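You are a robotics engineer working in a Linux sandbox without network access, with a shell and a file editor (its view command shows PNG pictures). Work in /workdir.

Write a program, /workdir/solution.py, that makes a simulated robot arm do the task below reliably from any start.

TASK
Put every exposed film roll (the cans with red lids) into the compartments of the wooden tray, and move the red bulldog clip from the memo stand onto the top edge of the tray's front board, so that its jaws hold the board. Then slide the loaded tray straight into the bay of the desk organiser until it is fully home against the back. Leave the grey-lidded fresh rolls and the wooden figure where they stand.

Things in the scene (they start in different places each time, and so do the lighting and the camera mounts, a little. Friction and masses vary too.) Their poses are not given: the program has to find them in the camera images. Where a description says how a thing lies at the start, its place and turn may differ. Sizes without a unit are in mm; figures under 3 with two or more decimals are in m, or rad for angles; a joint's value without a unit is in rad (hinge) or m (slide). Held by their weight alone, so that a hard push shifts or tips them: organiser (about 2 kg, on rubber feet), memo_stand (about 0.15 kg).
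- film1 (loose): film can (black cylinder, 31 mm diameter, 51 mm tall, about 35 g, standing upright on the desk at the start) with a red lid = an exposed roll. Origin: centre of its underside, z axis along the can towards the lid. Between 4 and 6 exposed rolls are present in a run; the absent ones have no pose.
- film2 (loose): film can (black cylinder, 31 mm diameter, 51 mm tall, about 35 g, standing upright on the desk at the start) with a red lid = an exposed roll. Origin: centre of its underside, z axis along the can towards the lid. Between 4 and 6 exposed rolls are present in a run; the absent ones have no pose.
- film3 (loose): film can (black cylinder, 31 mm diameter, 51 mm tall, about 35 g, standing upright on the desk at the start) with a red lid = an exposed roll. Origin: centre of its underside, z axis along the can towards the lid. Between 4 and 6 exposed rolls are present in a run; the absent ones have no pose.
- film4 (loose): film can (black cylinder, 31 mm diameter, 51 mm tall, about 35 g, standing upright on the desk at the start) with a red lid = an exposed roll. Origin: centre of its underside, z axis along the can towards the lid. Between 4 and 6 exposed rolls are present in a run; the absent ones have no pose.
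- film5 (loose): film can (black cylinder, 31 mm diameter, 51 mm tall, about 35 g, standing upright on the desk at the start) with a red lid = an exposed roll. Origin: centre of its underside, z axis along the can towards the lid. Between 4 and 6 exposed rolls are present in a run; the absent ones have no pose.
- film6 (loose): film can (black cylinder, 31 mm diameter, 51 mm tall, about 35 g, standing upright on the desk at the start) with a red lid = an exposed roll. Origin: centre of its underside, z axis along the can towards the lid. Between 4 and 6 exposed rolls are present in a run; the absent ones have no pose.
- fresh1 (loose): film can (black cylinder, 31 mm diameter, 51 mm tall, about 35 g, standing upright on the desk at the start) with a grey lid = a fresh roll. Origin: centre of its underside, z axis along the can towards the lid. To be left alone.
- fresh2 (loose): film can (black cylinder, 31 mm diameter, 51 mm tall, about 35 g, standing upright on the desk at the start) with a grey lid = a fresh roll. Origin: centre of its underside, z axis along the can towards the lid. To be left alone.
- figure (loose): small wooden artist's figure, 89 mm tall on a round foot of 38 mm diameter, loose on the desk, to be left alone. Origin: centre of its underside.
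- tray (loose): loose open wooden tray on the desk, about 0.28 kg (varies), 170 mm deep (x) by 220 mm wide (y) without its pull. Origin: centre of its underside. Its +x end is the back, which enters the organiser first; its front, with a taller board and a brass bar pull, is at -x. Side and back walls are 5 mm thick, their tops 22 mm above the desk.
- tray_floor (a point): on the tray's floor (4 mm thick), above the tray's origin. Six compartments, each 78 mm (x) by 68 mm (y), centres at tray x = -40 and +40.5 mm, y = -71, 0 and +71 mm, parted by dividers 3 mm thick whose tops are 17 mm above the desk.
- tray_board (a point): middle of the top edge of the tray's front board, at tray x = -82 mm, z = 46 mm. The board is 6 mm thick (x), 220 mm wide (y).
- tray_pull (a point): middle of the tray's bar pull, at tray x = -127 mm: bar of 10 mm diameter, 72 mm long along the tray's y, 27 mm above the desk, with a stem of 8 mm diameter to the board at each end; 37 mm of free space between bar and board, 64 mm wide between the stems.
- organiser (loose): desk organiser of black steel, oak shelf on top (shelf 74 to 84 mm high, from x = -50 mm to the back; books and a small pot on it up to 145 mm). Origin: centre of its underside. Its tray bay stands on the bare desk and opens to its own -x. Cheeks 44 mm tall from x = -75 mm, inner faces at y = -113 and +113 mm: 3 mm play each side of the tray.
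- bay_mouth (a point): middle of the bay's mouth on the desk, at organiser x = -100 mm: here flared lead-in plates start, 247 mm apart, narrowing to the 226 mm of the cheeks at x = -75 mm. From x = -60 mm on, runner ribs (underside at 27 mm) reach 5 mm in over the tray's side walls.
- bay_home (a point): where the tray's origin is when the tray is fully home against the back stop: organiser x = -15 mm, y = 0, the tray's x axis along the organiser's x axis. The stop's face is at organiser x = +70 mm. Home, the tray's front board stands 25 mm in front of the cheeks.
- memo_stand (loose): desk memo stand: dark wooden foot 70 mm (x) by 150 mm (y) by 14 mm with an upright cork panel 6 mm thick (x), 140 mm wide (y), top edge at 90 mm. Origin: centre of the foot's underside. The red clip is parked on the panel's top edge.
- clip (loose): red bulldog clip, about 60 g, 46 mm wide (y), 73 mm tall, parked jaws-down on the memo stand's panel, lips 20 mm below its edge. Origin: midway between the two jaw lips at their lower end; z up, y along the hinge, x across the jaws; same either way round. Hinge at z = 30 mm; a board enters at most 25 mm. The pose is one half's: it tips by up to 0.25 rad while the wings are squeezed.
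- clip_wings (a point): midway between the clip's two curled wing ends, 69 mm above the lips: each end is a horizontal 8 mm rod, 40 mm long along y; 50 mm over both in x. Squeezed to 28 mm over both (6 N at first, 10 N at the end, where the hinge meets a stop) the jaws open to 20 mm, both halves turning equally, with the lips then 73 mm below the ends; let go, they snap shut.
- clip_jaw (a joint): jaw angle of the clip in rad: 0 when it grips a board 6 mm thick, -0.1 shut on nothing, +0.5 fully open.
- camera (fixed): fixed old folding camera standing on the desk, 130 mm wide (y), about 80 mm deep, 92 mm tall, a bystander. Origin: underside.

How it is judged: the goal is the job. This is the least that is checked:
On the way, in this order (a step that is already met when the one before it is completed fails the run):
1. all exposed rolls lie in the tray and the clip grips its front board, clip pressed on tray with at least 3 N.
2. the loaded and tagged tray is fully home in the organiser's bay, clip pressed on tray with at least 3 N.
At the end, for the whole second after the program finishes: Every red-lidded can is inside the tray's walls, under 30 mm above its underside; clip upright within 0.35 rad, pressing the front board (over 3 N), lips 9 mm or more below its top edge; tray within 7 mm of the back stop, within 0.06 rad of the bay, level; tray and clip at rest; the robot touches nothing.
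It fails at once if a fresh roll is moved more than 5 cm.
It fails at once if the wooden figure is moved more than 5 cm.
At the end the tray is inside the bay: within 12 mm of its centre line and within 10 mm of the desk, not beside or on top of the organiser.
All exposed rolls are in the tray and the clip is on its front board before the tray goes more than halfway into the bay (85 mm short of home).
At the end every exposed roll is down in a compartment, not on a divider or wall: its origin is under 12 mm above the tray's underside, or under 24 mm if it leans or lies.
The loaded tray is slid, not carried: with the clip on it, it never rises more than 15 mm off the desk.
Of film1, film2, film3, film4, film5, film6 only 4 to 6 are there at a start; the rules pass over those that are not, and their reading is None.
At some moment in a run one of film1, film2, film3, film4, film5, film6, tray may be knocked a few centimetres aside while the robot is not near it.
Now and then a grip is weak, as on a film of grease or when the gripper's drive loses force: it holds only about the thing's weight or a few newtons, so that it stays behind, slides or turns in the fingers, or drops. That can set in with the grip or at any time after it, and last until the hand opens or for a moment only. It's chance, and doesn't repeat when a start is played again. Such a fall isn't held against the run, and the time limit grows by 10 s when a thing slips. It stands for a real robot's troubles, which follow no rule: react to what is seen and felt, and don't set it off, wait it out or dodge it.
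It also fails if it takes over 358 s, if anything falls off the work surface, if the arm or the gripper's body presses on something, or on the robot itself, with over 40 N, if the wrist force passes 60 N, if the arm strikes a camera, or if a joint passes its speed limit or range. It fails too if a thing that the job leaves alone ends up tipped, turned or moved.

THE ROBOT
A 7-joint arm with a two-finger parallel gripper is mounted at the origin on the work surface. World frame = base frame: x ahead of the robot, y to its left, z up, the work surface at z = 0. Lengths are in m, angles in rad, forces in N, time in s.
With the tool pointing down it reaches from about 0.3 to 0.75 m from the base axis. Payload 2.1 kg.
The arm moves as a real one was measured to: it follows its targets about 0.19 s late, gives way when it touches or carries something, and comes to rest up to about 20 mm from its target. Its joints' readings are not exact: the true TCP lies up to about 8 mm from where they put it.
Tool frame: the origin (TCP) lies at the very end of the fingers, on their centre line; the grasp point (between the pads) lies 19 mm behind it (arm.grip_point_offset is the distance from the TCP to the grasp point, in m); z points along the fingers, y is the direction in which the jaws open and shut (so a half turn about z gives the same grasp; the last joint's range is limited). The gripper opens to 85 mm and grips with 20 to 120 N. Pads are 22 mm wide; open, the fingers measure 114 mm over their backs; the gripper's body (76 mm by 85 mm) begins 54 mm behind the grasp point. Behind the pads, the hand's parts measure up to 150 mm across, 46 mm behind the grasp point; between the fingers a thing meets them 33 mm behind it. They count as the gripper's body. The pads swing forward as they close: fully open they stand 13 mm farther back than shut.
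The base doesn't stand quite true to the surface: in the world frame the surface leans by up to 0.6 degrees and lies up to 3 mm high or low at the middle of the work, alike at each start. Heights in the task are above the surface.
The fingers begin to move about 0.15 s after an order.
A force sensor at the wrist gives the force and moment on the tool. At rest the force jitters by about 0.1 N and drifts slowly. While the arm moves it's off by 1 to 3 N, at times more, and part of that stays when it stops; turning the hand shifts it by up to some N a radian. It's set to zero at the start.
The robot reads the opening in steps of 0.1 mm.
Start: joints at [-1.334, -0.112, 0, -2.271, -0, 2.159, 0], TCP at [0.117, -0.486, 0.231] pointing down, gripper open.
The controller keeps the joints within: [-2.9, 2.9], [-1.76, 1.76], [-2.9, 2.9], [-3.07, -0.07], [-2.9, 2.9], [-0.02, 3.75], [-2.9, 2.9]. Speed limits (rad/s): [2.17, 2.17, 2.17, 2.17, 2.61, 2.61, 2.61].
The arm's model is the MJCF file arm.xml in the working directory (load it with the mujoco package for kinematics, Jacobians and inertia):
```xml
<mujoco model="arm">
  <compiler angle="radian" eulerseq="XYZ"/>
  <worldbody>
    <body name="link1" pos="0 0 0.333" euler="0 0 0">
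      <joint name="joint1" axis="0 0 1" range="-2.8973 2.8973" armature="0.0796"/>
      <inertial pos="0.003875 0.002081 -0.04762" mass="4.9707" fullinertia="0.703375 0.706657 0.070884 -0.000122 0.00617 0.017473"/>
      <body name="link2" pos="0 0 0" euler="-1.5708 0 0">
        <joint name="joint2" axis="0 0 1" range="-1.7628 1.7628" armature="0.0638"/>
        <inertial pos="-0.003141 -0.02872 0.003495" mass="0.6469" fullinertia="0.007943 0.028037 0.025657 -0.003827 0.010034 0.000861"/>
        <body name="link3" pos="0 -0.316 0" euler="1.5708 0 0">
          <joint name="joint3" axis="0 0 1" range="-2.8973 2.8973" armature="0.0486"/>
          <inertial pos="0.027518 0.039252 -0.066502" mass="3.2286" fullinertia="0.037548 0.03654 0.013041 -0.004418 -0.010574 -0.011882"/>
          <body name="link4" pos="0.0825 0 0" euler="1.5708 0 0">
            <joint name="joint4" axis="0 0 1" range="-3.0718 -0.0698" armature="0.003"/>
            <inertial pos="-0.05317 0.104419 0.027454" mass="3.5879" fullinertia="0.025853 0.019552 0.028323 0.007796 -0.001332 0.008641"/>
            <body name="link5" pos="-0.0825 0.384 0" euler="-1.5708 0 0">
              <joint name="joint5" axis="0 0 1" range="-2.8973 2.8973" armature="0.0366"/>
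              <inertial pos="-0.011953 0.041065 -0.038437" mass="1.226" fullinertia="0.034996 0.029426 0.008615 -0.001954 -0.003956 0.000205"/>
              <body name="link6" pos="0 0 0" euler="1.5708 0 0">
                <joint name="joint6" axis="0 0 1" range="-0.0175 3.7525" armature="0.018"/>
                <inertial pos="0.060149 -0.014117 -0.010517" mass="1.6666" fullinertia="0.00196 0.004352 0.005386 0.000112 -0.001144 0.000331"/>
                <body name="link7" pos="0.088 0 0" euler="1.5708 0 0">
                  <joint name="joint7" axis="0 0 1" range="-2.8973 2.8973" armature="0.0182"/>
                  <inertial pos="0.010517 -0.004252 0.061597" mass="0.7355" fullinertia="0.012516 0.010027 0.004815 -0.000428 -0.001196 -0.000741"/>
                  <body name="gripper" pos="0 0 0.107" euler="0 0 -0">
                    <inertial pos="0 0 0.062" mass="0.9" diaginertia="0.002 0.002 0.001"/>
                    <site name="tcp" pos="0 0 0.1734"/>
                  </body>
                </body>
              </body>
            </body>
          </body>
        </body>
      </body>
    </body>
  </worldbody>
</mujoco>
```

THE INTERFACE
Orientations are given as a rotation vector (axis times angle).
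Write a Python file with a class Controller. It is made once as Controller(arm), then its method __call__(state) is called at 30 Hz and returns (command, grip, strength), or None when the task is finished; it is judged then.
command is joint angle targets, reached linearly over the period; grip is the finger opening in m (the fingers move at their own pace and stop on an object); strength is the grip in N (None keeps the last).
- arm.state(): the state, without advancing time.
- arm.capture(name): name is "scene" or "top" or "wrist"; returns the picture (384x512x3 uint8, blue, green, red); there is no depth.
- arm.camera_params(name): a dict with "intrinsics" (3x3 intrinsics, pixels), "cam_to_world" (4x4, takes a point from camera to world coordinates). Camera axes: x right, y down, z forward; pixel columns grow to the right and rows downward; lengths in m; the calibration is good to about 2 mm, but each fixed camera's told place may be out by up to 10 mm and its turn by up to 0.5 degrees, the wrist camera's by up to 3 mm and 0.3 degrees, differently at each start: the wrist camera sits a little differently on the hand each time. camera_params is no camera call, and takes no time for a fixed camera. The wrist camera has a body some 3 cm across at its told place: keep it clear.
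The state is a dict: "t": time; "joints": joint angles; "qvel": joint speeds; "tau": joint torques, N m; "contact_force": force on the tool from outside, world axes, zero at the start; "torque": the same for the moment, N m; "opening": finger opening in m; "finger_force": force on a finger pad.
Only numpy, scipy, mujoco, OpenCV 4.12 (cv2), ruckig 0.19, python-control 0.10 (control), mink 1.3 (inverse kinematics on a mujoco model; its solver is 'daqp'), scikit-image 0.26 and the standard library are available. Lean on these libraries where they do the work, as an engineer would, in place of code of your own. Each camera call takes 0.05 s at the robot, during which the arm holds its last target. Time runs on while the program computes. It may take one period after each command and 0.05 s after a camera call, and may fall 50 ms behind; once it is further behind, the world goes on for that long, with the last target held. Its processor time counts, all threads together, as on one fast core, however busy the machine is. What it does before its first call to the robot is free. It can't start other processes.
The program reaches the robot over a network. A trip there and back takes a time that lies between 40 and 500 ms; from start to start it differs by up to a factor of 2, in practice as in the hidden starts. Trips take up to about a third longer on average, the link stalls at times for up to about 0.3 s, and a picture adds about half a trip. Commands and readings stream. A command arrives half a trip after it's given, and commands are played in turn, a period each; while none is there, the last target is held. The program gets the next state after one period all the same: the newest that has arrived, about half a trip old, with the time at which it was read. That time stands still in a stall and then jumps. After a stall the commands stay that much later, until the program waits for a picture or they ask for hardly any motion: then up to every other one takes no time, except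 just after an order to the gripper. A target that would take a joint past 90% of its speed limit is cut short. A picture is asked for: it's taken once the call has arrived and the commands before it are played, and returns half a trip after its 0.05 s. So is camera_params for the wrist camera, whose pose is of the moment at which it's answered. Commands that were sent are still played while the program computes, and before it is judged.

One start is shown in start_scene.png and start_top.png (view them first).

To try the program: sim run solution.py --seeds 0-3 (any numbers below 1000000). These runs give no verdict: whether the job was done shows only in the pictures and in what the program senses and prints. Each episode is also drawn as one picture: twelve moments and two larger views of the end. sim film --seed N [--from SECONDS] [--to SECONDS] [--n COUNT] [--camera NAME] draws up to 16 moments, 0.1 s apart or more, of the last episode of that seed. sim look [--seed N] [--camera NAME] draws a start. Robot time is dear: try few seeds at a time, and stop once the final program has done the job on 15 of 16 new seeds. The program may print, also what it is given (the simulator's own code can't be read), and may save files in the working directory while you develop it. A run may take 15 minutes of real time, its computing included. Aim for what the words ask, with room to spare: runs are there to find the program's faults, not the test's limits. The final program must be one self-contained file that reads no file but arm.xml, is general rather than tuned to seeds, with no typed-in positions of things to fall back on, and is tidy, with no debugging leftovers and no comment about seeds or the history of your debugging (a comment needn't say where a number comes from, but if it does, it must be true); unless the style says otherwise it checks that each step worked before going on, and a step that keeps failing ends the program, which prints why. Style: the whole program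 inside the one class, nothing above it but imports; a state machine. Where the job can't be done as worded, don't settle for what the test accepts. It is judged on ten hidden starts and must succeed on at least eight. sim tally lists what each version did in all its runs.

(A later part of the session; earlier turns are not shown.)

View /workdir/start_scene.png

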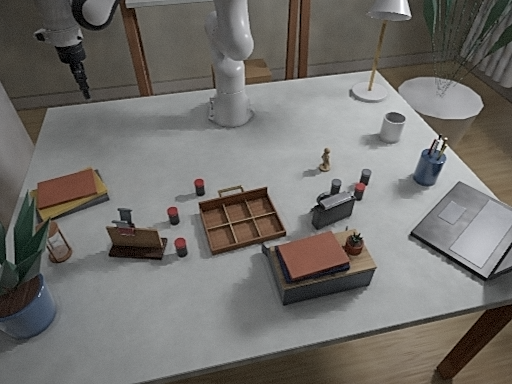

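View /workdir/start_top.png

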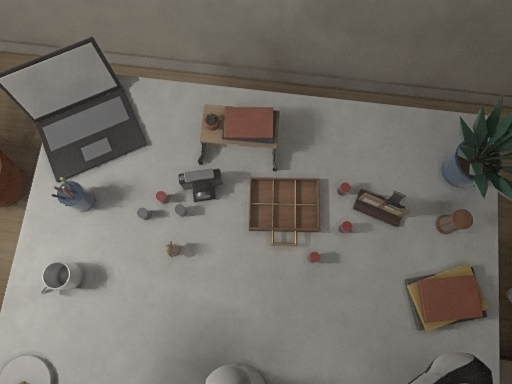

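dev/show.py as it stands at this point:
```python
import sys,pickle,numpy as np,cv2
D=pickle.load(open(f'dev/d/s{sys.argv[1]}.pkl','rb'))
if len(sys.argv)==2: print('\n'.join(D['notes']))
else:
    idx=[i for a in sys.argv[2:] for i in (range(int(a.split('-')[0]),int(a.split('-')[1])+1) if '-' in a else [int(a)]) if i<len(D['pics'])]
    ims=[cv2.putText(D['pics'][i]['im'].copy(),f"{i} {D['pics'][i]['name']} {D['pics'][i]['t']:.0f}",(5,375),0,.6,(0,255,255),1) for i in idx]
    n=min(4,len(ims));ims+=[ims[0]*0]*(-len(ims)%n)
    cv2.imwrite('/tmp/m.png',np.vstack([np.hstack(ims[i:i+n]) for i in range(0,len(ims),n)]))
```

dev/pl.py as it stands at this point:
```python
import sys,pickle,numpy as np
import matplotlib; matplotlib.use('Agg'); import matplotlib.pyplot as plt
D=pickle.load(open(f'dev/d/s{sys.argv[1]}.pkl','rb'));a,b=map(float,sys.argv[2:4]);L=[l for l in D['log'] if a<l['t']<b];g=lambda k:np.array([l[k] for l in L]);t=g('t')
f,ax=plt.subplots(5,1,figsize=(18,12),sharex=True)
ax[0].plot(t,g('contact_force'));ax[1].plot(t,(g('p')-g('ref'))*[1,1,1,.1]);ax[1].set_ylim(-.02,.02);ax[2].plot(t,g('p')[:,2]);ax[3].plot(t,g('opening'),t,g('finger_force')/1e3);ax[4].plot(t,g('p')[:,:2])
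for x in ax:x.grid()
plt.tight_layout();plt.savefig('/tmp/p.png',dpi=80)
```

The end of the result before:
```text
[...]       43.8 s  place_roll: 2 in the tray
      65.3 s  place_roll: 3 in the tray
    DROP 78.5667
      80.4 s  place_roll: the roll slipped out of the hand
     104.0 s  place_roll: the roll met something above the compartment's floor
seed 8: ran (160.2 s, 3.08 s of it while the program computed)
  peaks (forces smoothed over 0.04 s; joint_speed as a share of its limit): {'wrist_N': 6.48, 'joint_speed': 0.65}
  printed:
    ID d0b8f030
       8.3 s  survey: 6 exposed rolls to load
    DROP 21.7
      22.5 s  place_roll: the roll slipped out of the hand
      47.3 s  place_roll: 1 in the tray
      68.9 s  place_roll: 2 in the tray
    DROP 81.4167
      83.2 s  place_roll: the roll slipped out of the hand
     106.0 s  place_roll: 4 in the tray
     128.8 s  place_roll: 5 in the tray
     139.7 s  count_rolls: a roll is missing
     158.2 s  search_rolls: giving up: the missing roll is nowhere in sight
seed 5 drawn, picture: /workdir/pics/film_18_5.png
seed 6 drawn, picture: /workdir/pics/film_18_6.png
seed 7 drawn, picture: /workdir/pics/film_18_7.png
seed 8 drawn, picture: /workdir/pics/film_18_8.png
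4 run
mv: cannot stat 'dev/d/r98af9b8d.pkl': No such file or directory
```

```bash
cd /workdir; python dev/show.py 5 | tail -42| cut -c1-250; python dev/show.py 5 17-32; sim film --seed 7 --from 92 --to 113.2 --n 16 --camera wrist; python dev/pl.py 5 135 160
```

View /tmp/m.png

View /tmp/p.png

```text
68.6 [16] place_roll grip (0.043,) 0.0431 0.0
71.5 [17] place_roll tray [ 0.5608 -0.0781  0.002  -0.5188]
71.5 [17] place_roll rolls [([0.632, -0.039, 0.0], 1.57, True), ([0.603, -0.088, -0.489], 0.35, True)]
74.6 [18] find_roll rolls [([0.396, 0.335, 0.0], 1.57, False)]
74.6 [18] pick_roll yaw [0.2516 0.031 ]
76.6 [19] pick_roll rolls [([0.397, 0.336, 0.0], 1.57, False)]
80.3 [19] pick_roll feel False [ 0.0002 -0.001  -0.0009  0.0014]
81.0 [19] pick_roll grip (0.0, 40.0, None) 0.0299 39.5
82.3 [19] pick_roll grip (0.043,) 0.0047 0.0
85.0 [20] find_roll rolls [([0.397, 0.333, 0.0], 1.57, False)]
85.0 [20] pick_roll yaw [0.2479 0.031 ]
86.9 [21] pick_roll rolls [([0.398, 0.334, 0.0], 1.57, False)]
91.2 [21] pick_roll feel False [0.0004 0.0001 0.0003 0.0004]
91.9 [21] pick_roll grip (0.0, 40.0, None) 0.0299 39.5
96.0 [21] place_roll grip (0.043,) 0.04 0.0
97.8 [22] place_roll tray [ 0.5609 -0.078   0.0018 -0.5184]
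97.8 [22] place_roll rolls [([0.496, -0.061, -2.046], 0.34, False), ([0.632, -0.039, 0.0], 1.57, True), ([0.603, -0.088, -0.521], 0.35, True)]
100.0 [23] find_roll rolls [([0.498, -0.064, -2.12], 0.38, False)]
100.0 [23] pick_roll yaw [1.0214 0.031 ]
102.7 [24] pick_roll rolls [([0.498, -0.067, -2.067], 0.44, False)]
107.8 [24] pick_roll feel False [-0.0001  0.0008  0.0021  0.0012]
108.5 [24] pick_roll grip (0.0, 40.0, None) 0.0359 40.6
112.8 [25] place_roll tray [ 0.5553 -0.1096  0.002  -0.5136]
114.3 [26] place_roll tray [ 0.5497 -0.1417  0.0028 -0.5144]
115.8 [27] place_roll tray [ 0.5442 -0.1738  0.0041 -0.5149]
115.8 [27] place_roll cell [0.0405 0.    ] [0.01 0.03 0.   0.   0.   0.  ]
122.1 [27] place_roll feel True [-0.0002  0.0003  0.0136  0.0041]
122.7 [27] place_roll grip (0.038,) 0.038 0.0
125.2 [28] place_roll tray [ 0.5437 -0.2285 -0.0068 -0.513 ]
126.8 [29] place_roll tray [ 0.5455 -0.2275 -0.0065 -0.511 ]
126.8 [29] place_roll rolls [([0.519, -0.283, -2.056], 0.26, False), ([0.583, -0.2, 2.683], -0.0, False), ([0.561, -0.295, 2.614], -0.08, True)]
129.1 [30] find_roll rolls [([0.517, -0.283, -2.038], 0.38, False), ([0.58, -0.201, 2.618], 0.08, False), ([0.561, -0.297, 2.572], -0.29, False)]
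129.1 [30] pick_roll yaw [1.0471 0.051 ]
132.1 [31] pick_roll rolls [([0.52, -0.285, -2.007], 0.23, False), ([0.562, -0.298, 2.595], -0.25, False), ([0.581, -0.2, 2.748], 0.16, False)]
137.6 [31] pick_roll feel True [ 0.0001 -0.0002  0.0035  0.0008]
138.3 [31] pick_roll grip (0.0, 40.0, None) 0.0528 43.1
142.7 [32] place_roll tray [ 0.5965 -0.1642  0.0049 -0.7338]
144.6 [33] place_roll tray [ 0.6582 -0.1114  0.0027 -1.0027]
146.7 [34] place_roll tray [ 0.7333 -0.072   0.0009 -1.195 ]
146.7 [34] place_roll cell [0.0405 0.    ] [0.   0.   0.   0.01 0.   0.54]
152.6 [34] place_roll feel True [-0.0008  0.      0.1165  0.0046]
156.6 [35] place_roll tray [ 0.7994 -0.0488  0.0007 -1.42  ]
picture: /workdir/pics/part_0_7.png
```

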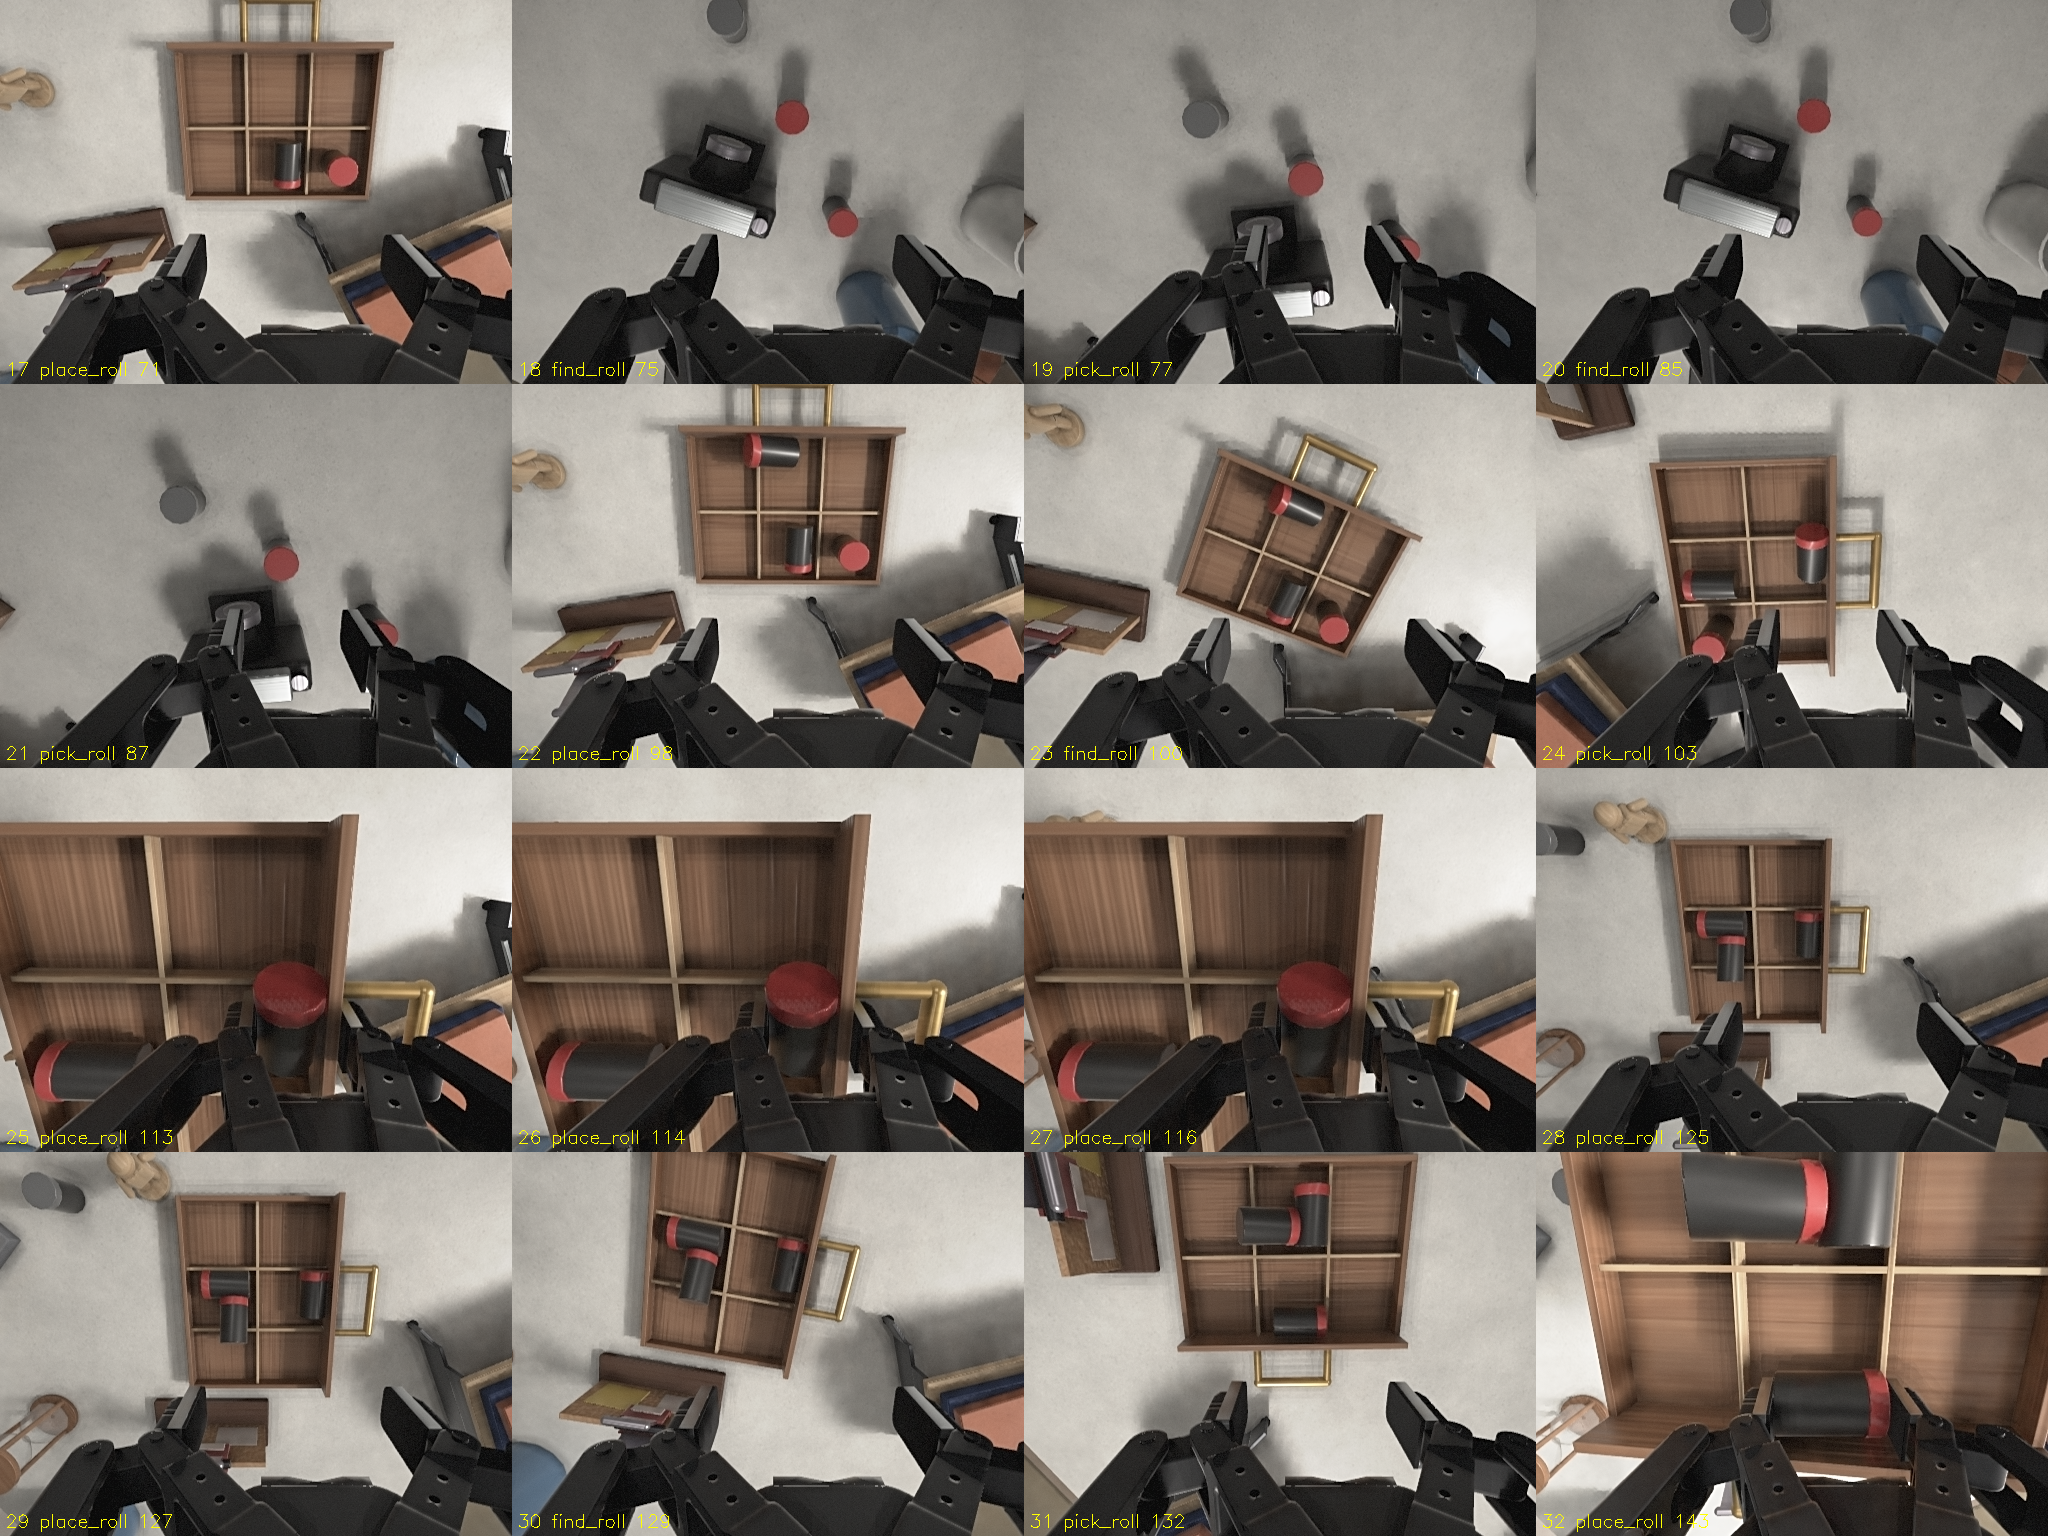

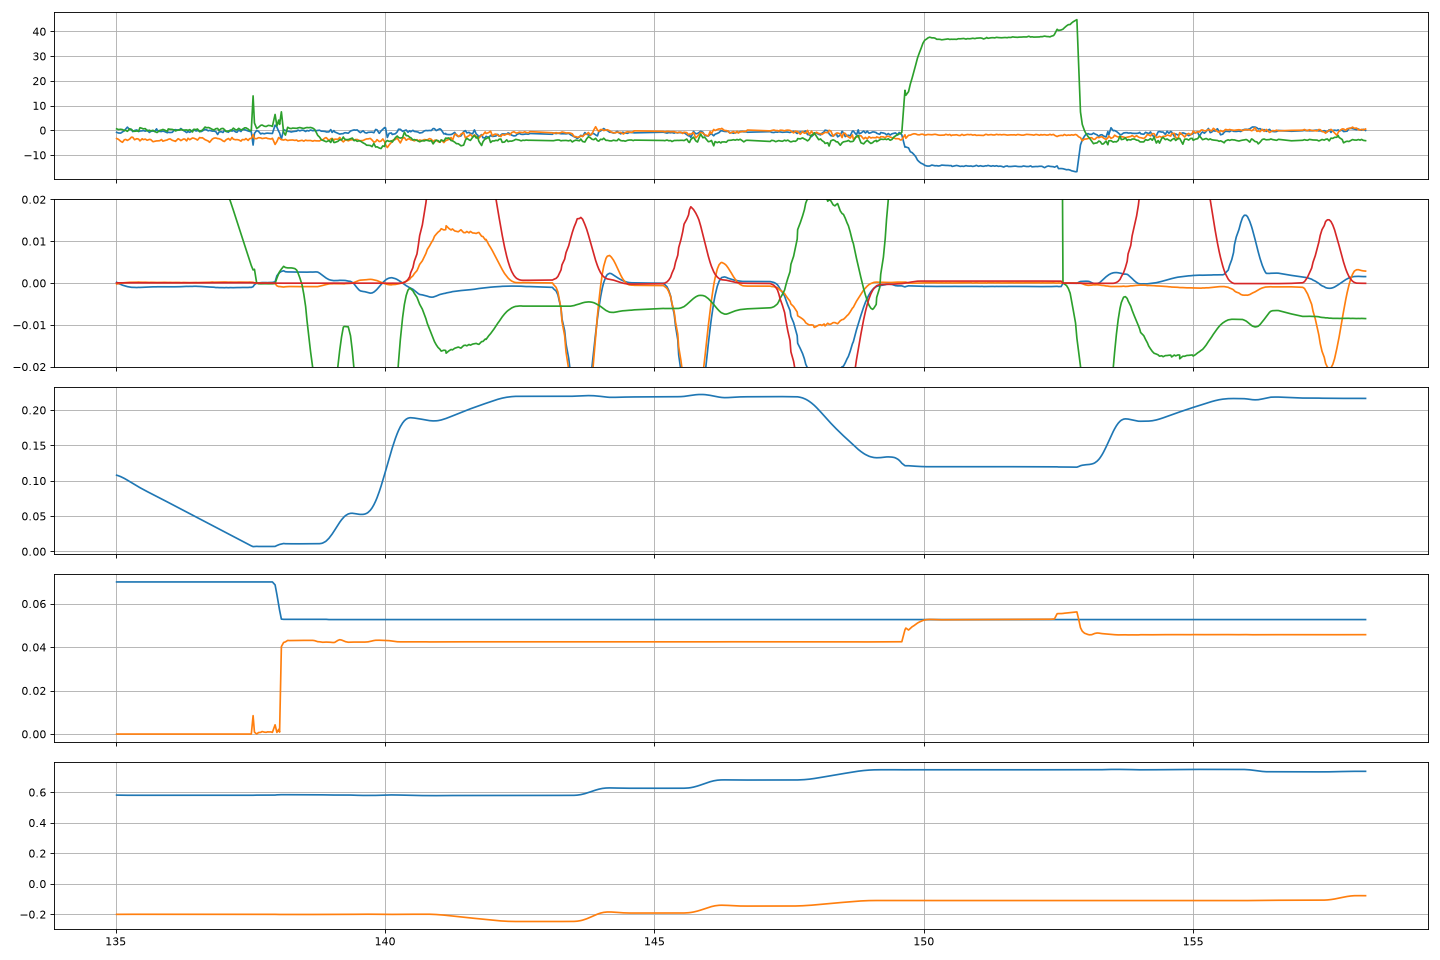

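View /workdir/pics/part_0_7.png

```bash
cd /workdir; python dev/show.py 8 | grep rolls | cut -c1-200; python dev/show.py 8 7 8 29-39; python dev/show.py 6 | tail -22;  python dev/pl.py 6 222 243
```

View /tmp/m.png

View /tmp/p.png

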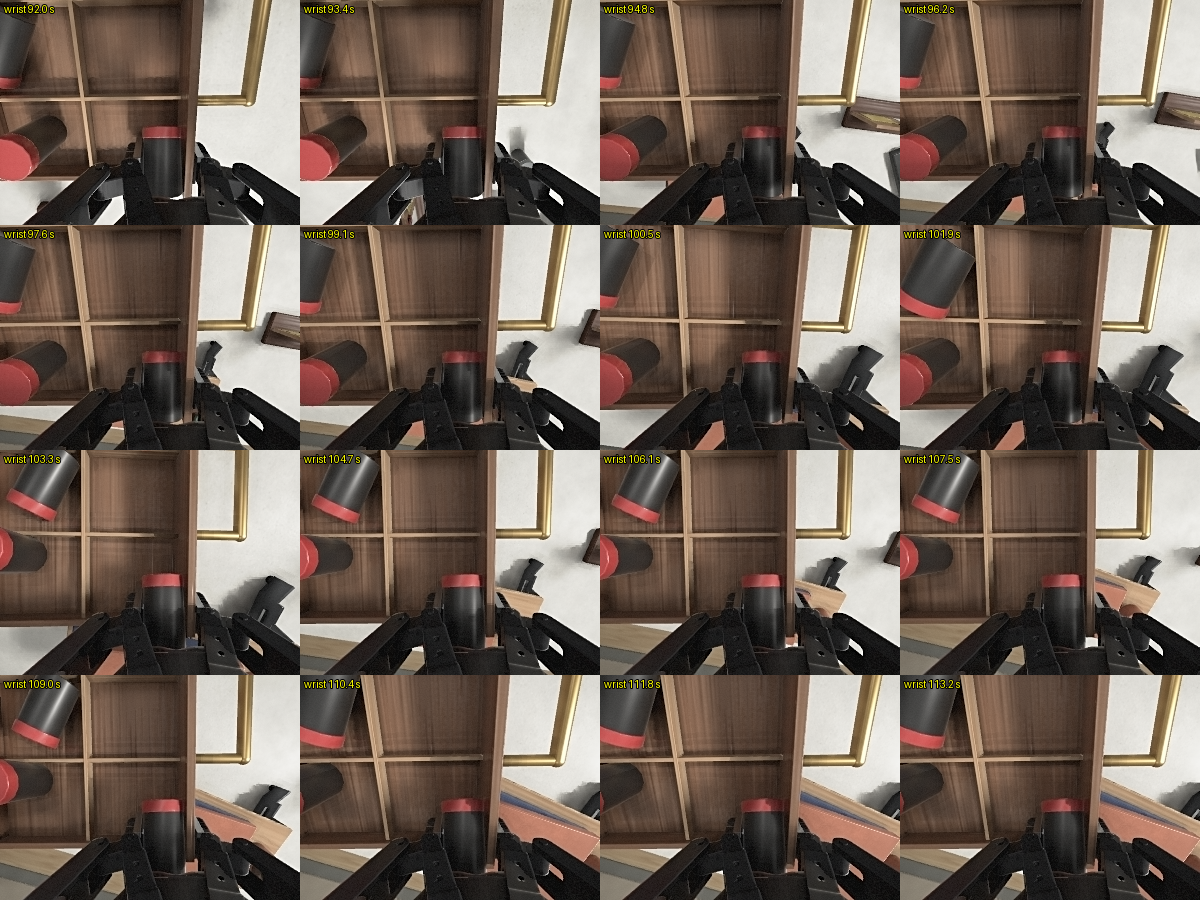

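```text
11.4 [5] find_roll rolls [([0.446, -0.442, 0.0], 1.57, False), ([0.61, -0.341, 0.0], 1.57, False)]
15.0 [6] pick_roll rolls [([0.609, -0.342, 0.0], 1.57, False)]
25.5 [7] find_roll rolls []
28.8 [8] find_roll rolls [([0.42, 0.22, 0.0], 1.57, False), ([0.42, 0.303, 0.0], 1.57, False)]
30.6 [9] pick_roll rolls [([0.42, 0.22, 0.0], 1.57, False), ([0.421, 0.303, 0.0], 1.57, False)]
47.3 [11] place_roll rolls [([0.597, -0.053, 0.0], 1.57, True)]
50.1 [12] find_roll rolls [([0.34, -0.362, 0.0], 1.57, False)]
51.9 [13] pick_roll rolls [([0.34, -0.362, 0.0], 1.57, False)]
68.9 [15] place_roll rolls [([0.598, -0.053, 0.0], 1.57, True), ([0.595, 0.016, 0.0], 1.57, True)]
71.6 [16] find_roll rolls [([0.419, 0.303, 0.0], 1.57, False)]
73.3 [17] pick_roll rolls [([0.42, 0.303, 0.0], 1.57, False)]
83.2 [18] place_roll rolls [([0.524, 0.02, -2.119], -0.04, True), ([0.596, -0.058, 0.0], 1.57, True), ([0.595, 0.016, 0.0], 1.57, True)]
86.2 [19] find_roll rolls [([0.448, -0.445, 0.0], 1.57, False)]
89.3 [20] pick_roll rolls [([0.447, -0.444, 0.0], 1.57, False)]
106.0 [22] place_roll rolls [([0.524, 0.019, -2.138], -0.03, True), ([0.596, -0.059, 0.0], 1.57, True), ([0.601, -0.125, 0.0], 1.57, True), ([0.594, 0.016, 0.0], 1.57, True)]
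109.4 [23] find_roll rolls [([0.467, 0.481, 0.0], 1.57, False)]
111.0 [24] pick_roll rolls [([0.468, 0.482, 0.0], 1.57, False)]
128.8 [26] place_roll rolls [([0.524, 0.02, -2.127], -0.03, True), ([0.522, -0.057, 0.0], 1.57, True), ([0.596, -0.058, 0.0], 1.57, True), ([0.601, -0.125, 0.0], 1.57, True), ([0.594, 0.016, 0.0], 1.5
132.4 [27] find_roll rolls []
139.7 [29] count_rolls tray [ 0.5562 -0.0545  0.0045  0.0544]
139.7 [29] count_rolls rolls [([0.524, 0.02, -2.109], -0.05, True), ([0.522, -0.057, 0.0], 1.57, True), ([0.596, -0.058, 0.0], 1.57, True), ([0.601, -0.125, 0.0], 1.57, True), ([0.594, 0.016, 0.0], 1.
142.8 [30] search_rolls rolls []
145.3 [31] search_rolls rolls [([0.604, -0.129, 0.0], 1.57, True)]
147.9 [32] search_rolls rolls [([0.593, 0.017, 0.0], 1.57, True), ([0.594, -0.058, 0.0], 1.57, True), ([0.6, -0.123, 0.0], 1.57, True)]
150.7 [33] search_rolls rolls []
153.2 [34] search_rolls rolls []
155.4 [35] search_rolls rolls [([0.519, -0.058, 0.0], 1.57, True), ([0.52, 0.018, -2.21], 0.12, True), ([0.594, -0.06, 0.0], 1.57, True)]
158.2 [36] search_rolls rolls [([0.526, 0.016, -2.124], -0.03, True), ([0.524, -0.061, 0.0], 1.57, True)]
192.6 [40] check_lane rolls [([0.541, -0.065, 0.0], 1.57, True), ([0.562, 0.003, 0.0], 1.57, True), ([0.632, -0.018, 0.0], 1.57, True), ([0.617, -0.072, -0.184], 0.36, True), ([0.601, -0.154, -0.156], 0.38, True)]
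199.9 [43] line_up tray [ 0.5751 -0.0731  0.0057 -0.2799]
199.9 [43] line_up plan [[-0.2033 -0.0904  0.0024 -0.2373]
 [-0.2033  0.      0.      0.    ]
 [-0.202   0.      0.      0.    ]]
206.0 [43] line_up feel False [-0.0002  0.0003  0.0003  0.0014]
207.2 [43] line_up grip (0.0, 110.0, 0.05) 0.0061 107.8
209.2 [43] line_up feel False [ 0.0026 -0.0014  0.0026 -0.0133]
209.9 [43] line_up feel False [ 0.0014 -0.0013  0.0026 -0.0132]
212.9 [43] line_up grip (0.03,) 0.03 0.0
217.6 [44] check_lane tray [ 0.5817  0.0139  0.0055 -0.0593]
217.6 [44] check_lane rolls [([0.547, 0.014, 0.0], 1.57, True), ([0.552, 0.085, 0.0], 1.57, True), ([0.626, 0.08, 0.0], 1.57, True), ([0.623, 0.023, 0.026], 0.37, True), ([0.625, -0.062, 0.06], 0.35, True)]
224.6 [44] push_home feel False [-0.0004 -0.0004  0.001   0.0002]
225.8 [44] push_home grip (0.0, 110.0, 0.05) 0.006 107.9
226.2 [44] push_home feel False [-0.0055 -0.0012  0.0033 -0.0163]
229.4 [44] push_home feel False [-0.0079  0.001   0.0031 -0.0032]
232.3 [44] push_home feel False [-0.0106  0.0011  0.0029 -0.0032]
232.7 [44] push_home feel False [-0.0033  0.0007  0.0088 -0.0032]
235.6 [44] push_home feel False [-0.0092  0.0017  0.0076 -0.0032]
238.3 [44] push_home feel True [-0.0314  0.0023  0.0076 -0.003 ]
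240.6 [44] push_home grip (0.03,) 0.03 0.0
247.9 [46] check_home clip [ 0.6797 -0.0643  0.0515 -0.0462] [0.001  0.9642 0.3922 1.    ]
```

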